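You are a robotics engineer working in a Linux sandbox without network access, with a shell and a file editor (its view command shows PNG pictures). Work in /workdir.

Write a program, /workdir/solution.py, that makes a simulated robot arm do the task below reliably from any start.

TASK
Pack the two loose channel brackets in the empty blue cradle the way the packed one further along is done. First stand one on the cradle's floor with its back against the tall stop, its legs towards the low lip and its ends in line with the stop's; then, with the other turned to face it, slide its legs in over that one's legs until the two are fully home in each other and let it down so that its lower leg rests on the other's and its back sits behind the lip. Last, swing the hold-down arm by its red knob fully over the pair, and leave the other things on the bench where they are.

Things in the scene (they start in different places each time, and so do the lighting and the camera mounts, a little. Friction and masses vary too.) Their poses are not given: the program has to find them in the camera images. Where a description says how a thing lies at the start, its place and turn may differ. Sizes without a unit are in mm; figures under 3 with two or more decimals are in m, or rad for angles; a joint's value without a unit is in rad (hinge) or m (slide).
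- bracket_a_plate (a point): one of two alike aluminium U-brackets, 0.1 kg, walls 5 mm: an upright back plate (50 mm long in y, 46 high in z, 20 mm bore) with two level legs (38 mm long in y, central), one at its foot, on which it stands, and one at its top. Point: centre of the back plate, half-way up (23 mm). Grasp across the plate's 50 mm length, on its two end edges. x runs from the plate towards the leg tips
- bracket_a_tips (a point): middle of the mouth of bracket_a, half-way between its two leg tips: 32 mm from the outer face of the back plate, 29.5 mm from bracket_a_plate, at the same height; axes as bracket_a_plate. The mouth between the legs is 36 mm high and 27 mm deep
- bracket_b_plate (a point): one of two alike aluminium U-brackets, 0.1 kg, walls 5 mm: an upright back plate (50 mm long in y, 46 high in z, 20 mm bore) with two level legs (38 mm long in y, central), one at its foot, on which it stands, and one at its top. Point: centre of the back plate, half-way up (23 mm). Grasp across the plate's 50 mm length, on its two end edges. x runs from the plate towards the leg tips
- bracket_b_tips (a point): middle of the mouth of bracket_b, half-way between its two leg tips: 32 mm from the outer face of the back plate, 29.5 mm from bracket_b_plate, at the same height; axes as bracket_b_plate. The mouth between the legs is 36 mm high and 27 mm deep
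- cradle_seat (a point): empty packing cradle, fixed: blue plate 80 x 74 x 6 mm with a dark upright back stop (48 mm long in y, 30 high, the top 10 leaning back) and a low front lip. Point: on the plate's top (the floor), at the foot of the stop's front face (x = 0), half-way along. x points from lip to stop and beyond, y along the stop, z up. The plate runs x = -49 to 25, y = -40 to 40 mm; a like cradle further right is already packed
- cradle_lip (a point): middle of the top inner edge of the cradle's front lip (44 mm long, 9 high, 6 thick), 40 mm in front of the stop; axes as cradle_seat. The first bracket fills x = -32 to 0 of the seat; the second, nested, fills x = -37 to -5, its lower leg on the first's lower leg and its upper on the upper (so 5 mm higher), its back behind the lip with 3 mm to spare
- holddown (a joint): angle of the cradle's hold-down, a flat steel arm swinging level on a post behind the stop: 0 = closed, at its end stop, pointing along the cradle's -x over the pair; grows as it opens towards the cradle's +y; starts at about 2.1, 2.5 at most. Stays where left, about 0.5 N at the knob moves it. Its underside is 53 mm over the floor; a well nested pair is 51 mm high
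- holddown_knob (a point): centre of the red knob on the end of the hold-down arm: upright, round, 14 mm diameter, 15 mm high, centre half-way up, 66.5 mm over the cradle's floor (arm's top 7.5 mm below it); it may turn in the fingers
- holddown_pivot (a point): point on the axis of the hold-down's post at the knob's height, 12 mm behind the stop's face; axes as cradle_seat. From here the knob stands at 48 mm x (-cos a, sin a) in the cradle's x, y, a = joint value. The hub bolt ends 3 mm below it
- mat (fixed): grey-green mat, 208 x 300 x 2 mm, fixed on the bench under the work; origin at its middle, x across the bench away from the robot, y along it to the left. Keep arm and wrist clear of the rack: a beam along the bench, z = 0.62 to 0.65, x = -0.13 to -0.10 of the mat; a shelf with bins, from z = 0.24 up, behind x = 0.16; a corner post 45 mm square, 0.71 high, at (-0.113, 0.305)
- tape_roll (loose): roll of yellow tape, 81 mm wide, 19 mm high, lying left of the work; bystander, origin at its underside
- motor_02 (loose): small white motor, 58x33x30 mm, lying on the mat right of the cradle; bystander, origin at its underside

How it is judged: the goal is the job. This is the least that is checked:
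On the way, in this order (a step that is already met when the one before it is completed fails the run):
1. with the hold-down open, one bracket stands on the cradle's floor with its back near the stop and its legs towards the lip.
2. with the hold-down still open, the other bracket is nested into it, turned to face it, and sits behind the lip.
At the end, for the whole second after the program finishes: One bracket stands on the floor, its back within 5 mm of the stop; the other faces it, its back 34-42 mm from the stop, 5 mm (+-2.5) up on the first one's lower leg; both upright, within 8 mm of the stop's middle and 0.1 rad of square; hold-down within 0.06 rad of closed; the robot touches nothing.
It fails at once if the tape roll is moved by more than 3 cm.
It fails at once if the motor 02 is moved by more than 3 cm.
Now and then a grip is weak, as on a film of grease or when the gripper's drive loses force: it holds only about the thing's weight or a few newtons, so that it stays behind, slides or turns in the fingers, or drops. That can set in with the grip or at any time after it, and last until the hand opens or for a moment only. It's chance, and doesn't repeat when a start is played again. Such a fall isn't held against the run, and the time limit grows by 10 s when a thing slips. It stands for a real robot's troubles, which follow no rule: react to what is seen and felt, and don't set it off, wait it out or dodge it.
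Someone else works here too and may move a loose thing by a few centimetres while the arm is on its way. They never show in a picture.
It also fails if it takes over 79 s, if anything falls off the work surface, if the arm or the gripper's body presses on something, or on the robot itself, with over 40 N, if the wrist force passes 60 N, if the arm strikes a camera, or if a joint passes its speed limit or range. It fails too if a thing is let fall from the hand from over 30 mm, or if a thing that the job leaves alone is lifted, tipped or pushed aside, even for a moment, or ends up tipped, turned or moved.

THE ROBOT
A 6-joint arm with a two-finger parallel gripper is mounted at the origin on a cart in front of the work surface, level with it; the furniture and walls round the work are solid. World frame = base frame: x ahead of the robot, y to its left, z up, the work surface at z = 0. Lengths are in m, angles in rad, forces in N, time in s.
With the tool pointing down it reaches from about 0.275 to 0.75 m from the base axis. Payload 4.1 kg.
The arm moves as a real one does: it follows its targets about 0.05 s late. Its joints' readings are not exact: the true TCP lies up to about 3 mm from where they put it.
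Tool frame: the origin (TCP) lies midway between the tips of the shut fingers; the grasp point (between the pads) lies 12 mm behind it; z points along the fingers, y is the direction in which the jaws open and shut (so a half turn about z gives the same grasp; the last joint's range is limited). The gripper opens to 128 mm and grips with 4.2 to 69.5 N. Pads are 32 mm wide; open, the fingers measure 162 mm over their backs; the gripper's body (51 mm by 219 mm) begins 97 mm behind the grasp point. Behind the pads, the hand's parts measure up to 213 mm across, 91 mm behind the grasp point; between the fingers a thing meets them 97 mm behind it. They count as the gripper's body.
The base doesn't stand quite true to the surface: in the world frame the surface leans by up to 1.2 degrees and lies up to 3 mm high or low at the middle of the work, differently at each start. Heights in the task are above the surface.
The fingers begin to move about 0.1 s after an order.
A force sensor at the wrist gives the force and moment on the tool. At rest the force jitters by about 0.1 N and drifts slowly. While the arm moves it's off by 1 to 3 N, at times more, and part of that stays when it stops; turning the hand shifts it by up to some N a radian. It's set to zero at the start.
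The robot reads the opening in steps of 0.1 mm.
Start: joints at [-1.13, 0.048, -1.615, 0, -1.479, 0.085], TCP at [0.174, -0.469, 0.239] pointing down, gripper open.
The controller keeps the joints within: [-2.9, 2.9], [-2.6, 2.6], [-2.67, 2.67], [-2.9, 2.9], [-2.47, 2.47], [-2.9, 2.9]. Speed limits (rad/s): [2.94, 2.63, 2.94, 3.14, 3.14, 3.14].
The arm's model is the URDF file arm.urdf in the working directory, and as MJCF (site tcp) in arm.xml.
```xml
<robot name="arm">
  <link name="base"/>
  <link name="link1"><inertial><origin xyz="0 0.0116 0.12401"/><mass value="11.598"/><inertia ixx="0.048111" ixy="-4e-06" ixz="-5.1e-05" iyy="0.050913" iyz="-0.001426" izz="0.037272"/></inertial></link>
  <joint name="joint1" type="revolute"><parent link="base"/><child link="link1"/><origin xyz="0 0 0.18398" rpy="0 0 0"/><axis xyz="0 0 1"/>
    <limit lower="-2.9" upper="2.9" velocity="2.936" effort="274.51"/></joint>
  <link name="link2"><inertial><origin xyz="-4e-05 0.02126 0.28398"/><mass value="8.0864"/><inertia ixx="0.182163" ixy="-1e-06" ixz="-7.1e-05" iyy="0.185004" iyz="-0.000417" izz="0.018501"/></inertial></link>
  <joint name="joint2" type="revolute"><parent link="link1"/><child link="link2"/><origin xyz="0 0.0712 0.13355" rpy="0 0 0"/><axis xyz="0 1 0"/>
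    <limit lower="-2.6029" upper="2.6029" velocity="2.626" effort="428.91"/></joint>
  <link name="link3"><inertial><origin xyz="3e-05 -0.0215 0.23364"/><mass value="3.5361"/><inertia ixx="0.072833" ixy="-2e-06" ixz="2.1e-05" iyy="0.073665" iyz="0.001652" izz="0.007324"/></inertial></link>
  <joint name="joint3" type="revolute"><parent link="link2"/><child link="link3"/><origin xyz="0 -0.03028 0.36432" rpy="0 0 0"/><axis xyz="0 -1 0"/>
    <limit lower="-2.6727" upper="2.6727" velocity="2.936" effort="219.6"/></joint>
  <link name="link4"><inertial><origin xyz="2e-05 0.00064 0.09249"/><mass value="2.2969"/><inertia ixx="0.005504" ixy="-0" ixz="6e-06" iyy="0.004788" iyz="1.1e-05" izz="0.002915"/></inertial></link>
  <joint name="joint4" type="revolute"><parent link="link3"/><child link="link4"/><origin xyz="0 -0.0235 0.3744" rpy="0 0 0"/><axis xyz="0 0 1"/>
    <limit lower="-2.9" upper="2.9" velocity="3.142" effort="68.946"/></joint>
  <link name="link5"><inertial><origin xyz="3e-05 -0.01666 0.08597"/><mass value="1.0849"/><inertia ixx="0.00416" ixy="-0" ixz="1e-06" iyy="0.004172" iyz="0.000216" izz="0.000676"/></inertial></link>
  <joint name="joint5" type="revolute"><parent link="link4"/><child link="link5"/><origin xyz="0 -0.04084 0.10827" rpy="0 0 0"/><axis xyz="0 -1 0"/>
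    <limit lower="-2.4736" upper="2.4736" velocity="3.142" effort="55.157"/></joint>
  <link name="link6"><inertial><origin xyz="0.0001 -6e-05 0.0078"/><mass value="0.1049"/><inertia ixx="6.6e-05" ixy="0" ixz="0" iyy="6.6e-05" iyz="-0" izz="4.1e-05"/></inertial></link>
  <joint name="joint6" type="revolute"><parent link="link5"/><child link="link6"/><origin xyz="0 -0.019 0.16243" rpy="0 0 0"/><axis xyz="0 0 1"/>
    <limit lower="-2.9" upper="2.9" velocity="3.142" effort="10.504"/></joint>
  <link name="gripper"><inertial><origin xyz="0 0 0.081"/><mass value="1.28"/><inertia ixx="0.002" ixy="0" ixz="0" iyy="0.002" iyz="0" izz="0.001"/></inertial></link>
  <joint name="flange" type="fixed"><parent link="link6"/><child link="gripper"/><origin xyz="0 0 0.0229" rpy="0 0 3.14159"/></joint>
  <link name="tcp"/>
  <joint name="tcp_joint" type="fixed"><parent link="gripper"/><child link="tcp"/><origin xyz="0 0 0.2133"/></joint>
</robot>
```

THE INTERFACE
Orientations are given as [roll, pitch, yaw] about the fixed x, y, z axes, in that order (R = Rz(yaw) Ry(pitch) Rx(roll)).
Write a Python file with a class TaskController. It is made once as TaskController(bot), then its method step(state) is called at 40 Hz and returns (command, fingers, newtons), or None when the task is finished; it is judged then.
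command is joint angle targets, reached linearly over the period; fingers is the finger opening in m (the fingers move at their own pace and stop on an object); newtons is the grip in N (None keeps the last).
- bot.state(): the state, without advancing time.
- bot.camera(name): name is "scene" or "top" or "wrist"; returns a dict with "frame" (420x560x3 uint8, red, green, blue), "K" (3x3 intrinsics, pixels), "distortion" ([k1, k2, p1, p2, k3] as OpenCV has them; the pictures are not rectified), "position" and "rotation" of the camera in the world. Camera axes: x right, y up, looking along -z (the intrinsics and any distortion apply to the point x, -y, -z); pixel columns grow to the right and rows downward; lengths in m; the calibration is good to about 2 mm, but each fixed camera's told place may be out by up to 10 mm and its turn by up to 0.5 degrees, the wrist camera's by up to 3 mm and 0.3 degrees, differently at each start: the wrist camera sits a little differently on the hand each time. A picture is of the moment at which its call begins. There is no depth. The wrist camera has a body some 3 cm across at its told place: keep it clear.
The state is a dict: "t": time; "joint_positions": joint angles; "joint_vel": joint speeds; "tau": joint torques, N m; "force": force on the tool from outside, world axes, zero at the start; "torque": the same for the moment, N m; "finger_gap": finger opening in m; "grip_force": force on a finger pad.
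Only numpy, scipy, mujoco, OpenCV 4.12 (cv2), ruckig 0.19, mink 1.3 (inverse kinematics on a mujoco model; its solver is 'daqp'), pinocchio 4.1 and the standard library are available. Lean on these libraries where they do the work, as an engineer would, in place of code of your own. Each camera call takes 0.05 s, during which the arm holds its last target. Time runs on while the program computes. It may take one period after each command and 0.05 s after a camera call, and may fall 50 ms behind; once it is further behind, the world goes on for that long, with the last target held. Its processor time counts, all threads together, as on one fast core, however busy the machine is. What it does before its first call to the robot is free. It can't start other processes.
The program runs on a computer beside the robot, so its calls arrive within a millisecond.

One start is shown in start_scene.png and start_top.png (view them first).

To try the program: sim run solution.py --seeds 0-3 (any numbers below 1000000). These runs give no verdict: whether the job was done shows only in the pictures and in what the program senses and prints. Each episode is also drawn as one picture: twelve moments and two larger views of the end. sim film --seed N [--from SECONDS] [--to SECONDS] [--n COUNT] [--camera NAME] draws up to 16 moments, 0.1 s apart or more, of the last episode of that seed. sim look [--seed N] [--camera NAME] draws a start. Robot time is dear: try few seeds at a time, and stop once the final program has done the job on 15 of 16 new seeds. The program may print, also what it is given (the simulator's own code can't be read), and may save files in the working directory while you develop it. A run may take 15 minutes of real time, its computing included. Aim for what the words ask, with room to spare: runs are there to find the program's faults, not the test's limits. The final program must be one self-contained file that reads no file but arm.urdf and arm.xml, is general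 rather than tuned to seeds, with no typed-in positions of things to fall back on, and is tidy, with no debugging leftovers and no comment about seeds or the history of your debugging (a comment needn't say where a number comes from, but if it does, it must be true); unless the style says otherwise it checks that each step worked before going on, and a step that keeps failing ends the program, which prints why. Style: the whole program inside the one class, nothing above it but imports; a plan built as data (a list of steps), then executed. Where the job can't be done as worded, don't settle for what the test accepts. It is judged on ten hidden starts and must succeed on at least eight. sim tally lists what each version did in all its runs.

```bash
cd /workdir; ls -la; cat arm.xml; sim --help; nproc
```

View /workdir/start_scene.png

View /workdir/start_top.png

```text
total 680
drwxr-xr-x  3 agent agent   4096 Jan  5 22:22 .
drwxr-xr-x 23 root  root    4096 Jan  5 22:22 ..
-rw-r--r--  1 agent agent   3057 Jan  1  1970 arm.urdf
-rw-r--r--  1 agent agent   2093 Jan  1  1970 arm.xml
drwxr-xr-x  2 agent agent   4096 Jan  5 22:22 pics
-rw-r--r--  1 agent agent 351560 Jan  1  1970 start_scene.png
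-rw-r--r--  1 agent agent 321805 Jan  1  1970 start_top.png
<mujoco model="arm">
  <compiler angle="radian" eulerseq="XYZ"/>
  <worldbody>
    <body name="link1" pos="0 0 0.18398" euler="0 0 0">
      <joint name="joint1" axis="0 0 1" range="-2.9 2.9" armature="11.5"/>
      <inertial pos="0 0.0116 0.12401" mass="11.598" fullinertia="0.048111 0.050913 0.037272 -4e-06 -5.1e-05 -0.001426"/>
      <body name="link2" pos="0 0.0712 0.13355" euler="0 0 0">
        <joint name="joint2" axis="0 1 0" range="-2.6029 2.6029" armature="32.1"/>
        <inertial pos="-4e-05 0.02126 0.28398" mass="8.0864" fullinertia="0.182163 0.185004 0.018501 -1e-06 -7.1e-05 -0.000417"/>
        <body name="link3" pos="0 -0.03028 0.36432" euler="0 0 0">
          <joint name="joint3" axis="0 -1 0" range="-2.6727 2.6727" armature="10.8"/>
          <inertial pos="3e-05 -0.0215 0.23364" mass="3.5361" fullinertia="0.072833 0.073665 0.007324 -2e-06 2.1e-05 0.001652"/>
          <body name="link4" pos="0 -0.0235 0.3744" euler="0 0 0">
            <joint name="joint4" axis="0 0 1" range="-2.9 2.9" armature="0.627"/>
            <inertial pos="2e-05 0.00064 0.09249" mass="2.2969" fullinertia="0.005504 0.004788 0.002915 -0 6e-06 1.1e-05"/>
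            <body name="link5" pos="0 -0.04084 0.10827" euler="0 0 0">
              <joint name="joint5" axis="0 -1 0" range="-2.4736 2.4736" armature="0.413"/>
              <inertial pos="3e-05 -0.01666 0.08597" mass="1.0849" fullinertia="0.00416 0.004172 0.000676 -0 1e-06 0.000216"/>
              <body name="link6" pos="0 -0.019 0.16243" euler="0 0 0">
                <joint name="joint6" axis="0 0 1" range="-2.9 2.9" armature="0.0632"/>
                <inertial pos="0.0001 -6e-05 0.0078" mass="0.1049" fullinertia="6.6e-05 6.6e-05 4.1e-05 0 0 -0"/>
                <body name="gripper" pos="0 0 0.0229" euler="0 0 3.14159">
                  <inertial pos="0 0 0.081" mass="1.28" diaginertia="0.002 0.002 0.001"/>
                  <site name="tcp" pos="0 0 0.2133"/>
                </body>
              </body>
            </body>
          </body>
        </body>
      </body>
    </body>
  </worldbody>
</mujoco>usage: sim [-h] {run,look,film,tally} ...

positional arguments:
  {run,look,film,tally}

options:
  -h, --help            show this help message and exit
4
```

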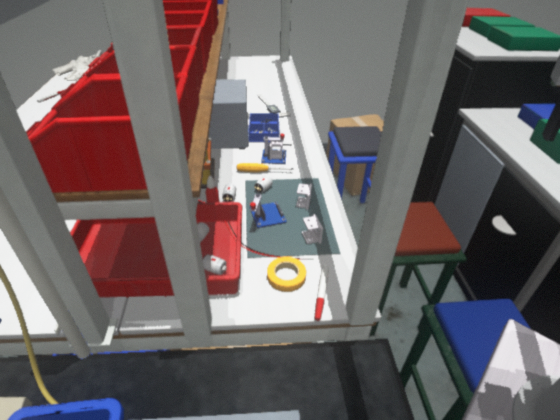

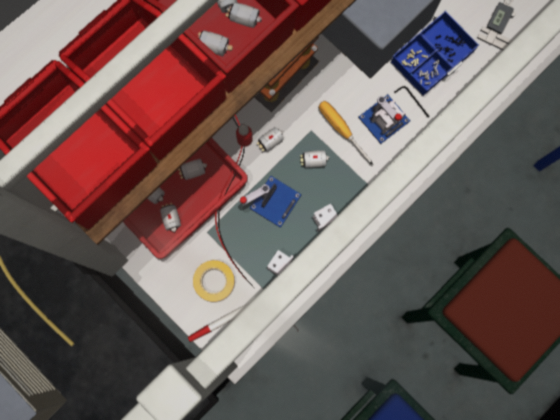

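```bash
cd /workdir; for c in run look film tally; do sim $c --help; done; ls pics; python -c "import cv2,mujoco,matplotlib;print(1)"; which python python3; sim look --seed 1 --camera top; sim look --seed 2 --camera wrist
```

```text
usage: sim run [-h] [--seeds SEEDS] [--film] program

positional arguments:
  program

options:
  -h, --help     show this help message and exit
  --seeds SEEDS
  --film
usage: sim look [-h] [--seed SEED] [--camera CAMERA]

options:
  -h, --help       show this help message and exit
  --seed SEED
  --camera CAMERA
usage: sim film [-h] [--seed SEED] [--from START] [--to STOP] [--n N]
                [--camera CAMERA]

options:
  -h, --help       show this help message and exit
  --seed SEED
  --from START
  --to STOP
  --n N
  --camera CAMERA
usage: sim tally [-h] [program]

positional arguments:
  program

options:
  -h, --help  show this help message and exit
/bin/python
/bin/python3
picture: /workdir/pics/look_1.png
picture: /workdir/pics/look_2.png
Traceback (most recent call last):
  File "<string>", line 1, in <module>
    import cv2,mujoco,matplotlib;print(1)
    ^^^^^^^^^^^^^^^^^^^^^^^^^^^^
ModuleNotFoundError: No module named 'matplotlib'
```

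View /workdir/pics/look_1.png

View /workdir/pics/look_2.png

```bash
cd /workdir; mkdir -p dev; cat > dev/p0.py <<'E'
import numpy as np, pickle
class TaskController:
    def __init__(s,bot):
        s.bot=bot
    def step(s,st):
        print(st)
        for n in ("scene","top","wrist"):
            c=s.bot.camera(n); print(n,{k:np.round(v,4).tolist() for k,v in c.items() if k!='frame'})
        return None
E
sim run dev/p0.py --seeds 0
```

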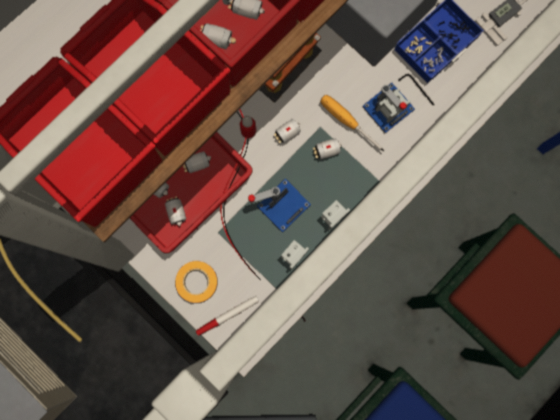

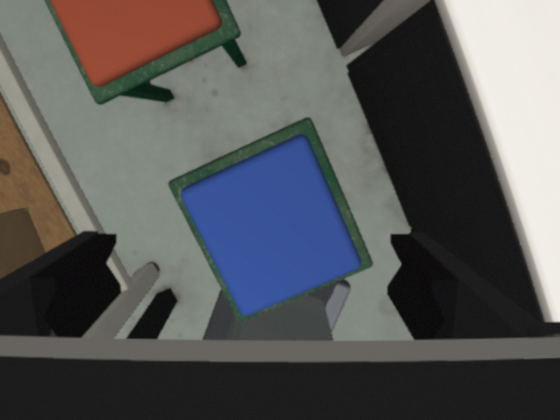

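```text
seed 0: ran (1.45 s)
  peaks (forces smoothed over 0.04 s; joint_speed as a share of its limit): {'wrist_N': 0.02, 'joint_speed': 0.0}
  printed:
    {'t': 0.0, 'joint_positions': array([-1.13012415e+00,  4.85555226e-02, -1.61555606e+00,  9.54673035e-05,
           -1.47894730e+00,  8.48269632e-02]), 'joint_vel': array([ 3.49898974e-04, -1.83480569e-04, -9.99435503e-04, -3.55683084e-05,
           -3.13896198e-04,  8.36923483e-05]), 'tau': array([-2.16739460e-01, -3.24540131e+01,  3.03206860e+01, -1.43076405e+00,
            6.27553280e-02,  2.83979153e-03]), 'force': array([0., 0., 0.]), 'torque': array([-7.39644948e-05, -1.04070407e-03,  6.29532716e-04]), 'grip_force': 0.0, 'finger_gap': 0.128438}
    scene {'K': [[374.0083, 0.0, 271.5106], [0.0, 374.0083, 209.1461], [0.0, 0.0, 1.0]], 'distortion': [-0.0391, 0.0, 0.0, 0.0, 0.0], 'position': [0.2179, 0.423, 0.5935], 'rotation': [0.8968, 0.0276, -2.4729]}
    top {'K': [[692.4903, 0.0, 277.3167], [0.0, 692.4903, 217.074], [0.0, 0.0, 1.0]], 'distortion': [-0.0025, 0.0, 0.0, 0.0, 0.0], 'position': [0.4508, -0.0583, 1.3742], 'rotation': [0.1666, 0.0092, -1.571]}
    wrist {'K': [[432.4016, 0.0, 279.3897], [0.0, 432.4016, 209.4654], [0.0, 0.0, 1.0]], 'distortion': [-0.0716, 0.0, 0.0, 0.0, 0.0], 'position': [0.1845, -0.536, 0.4313], 'rotation': [-0.219, -0.0013, -2.7861]}
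1 run
```

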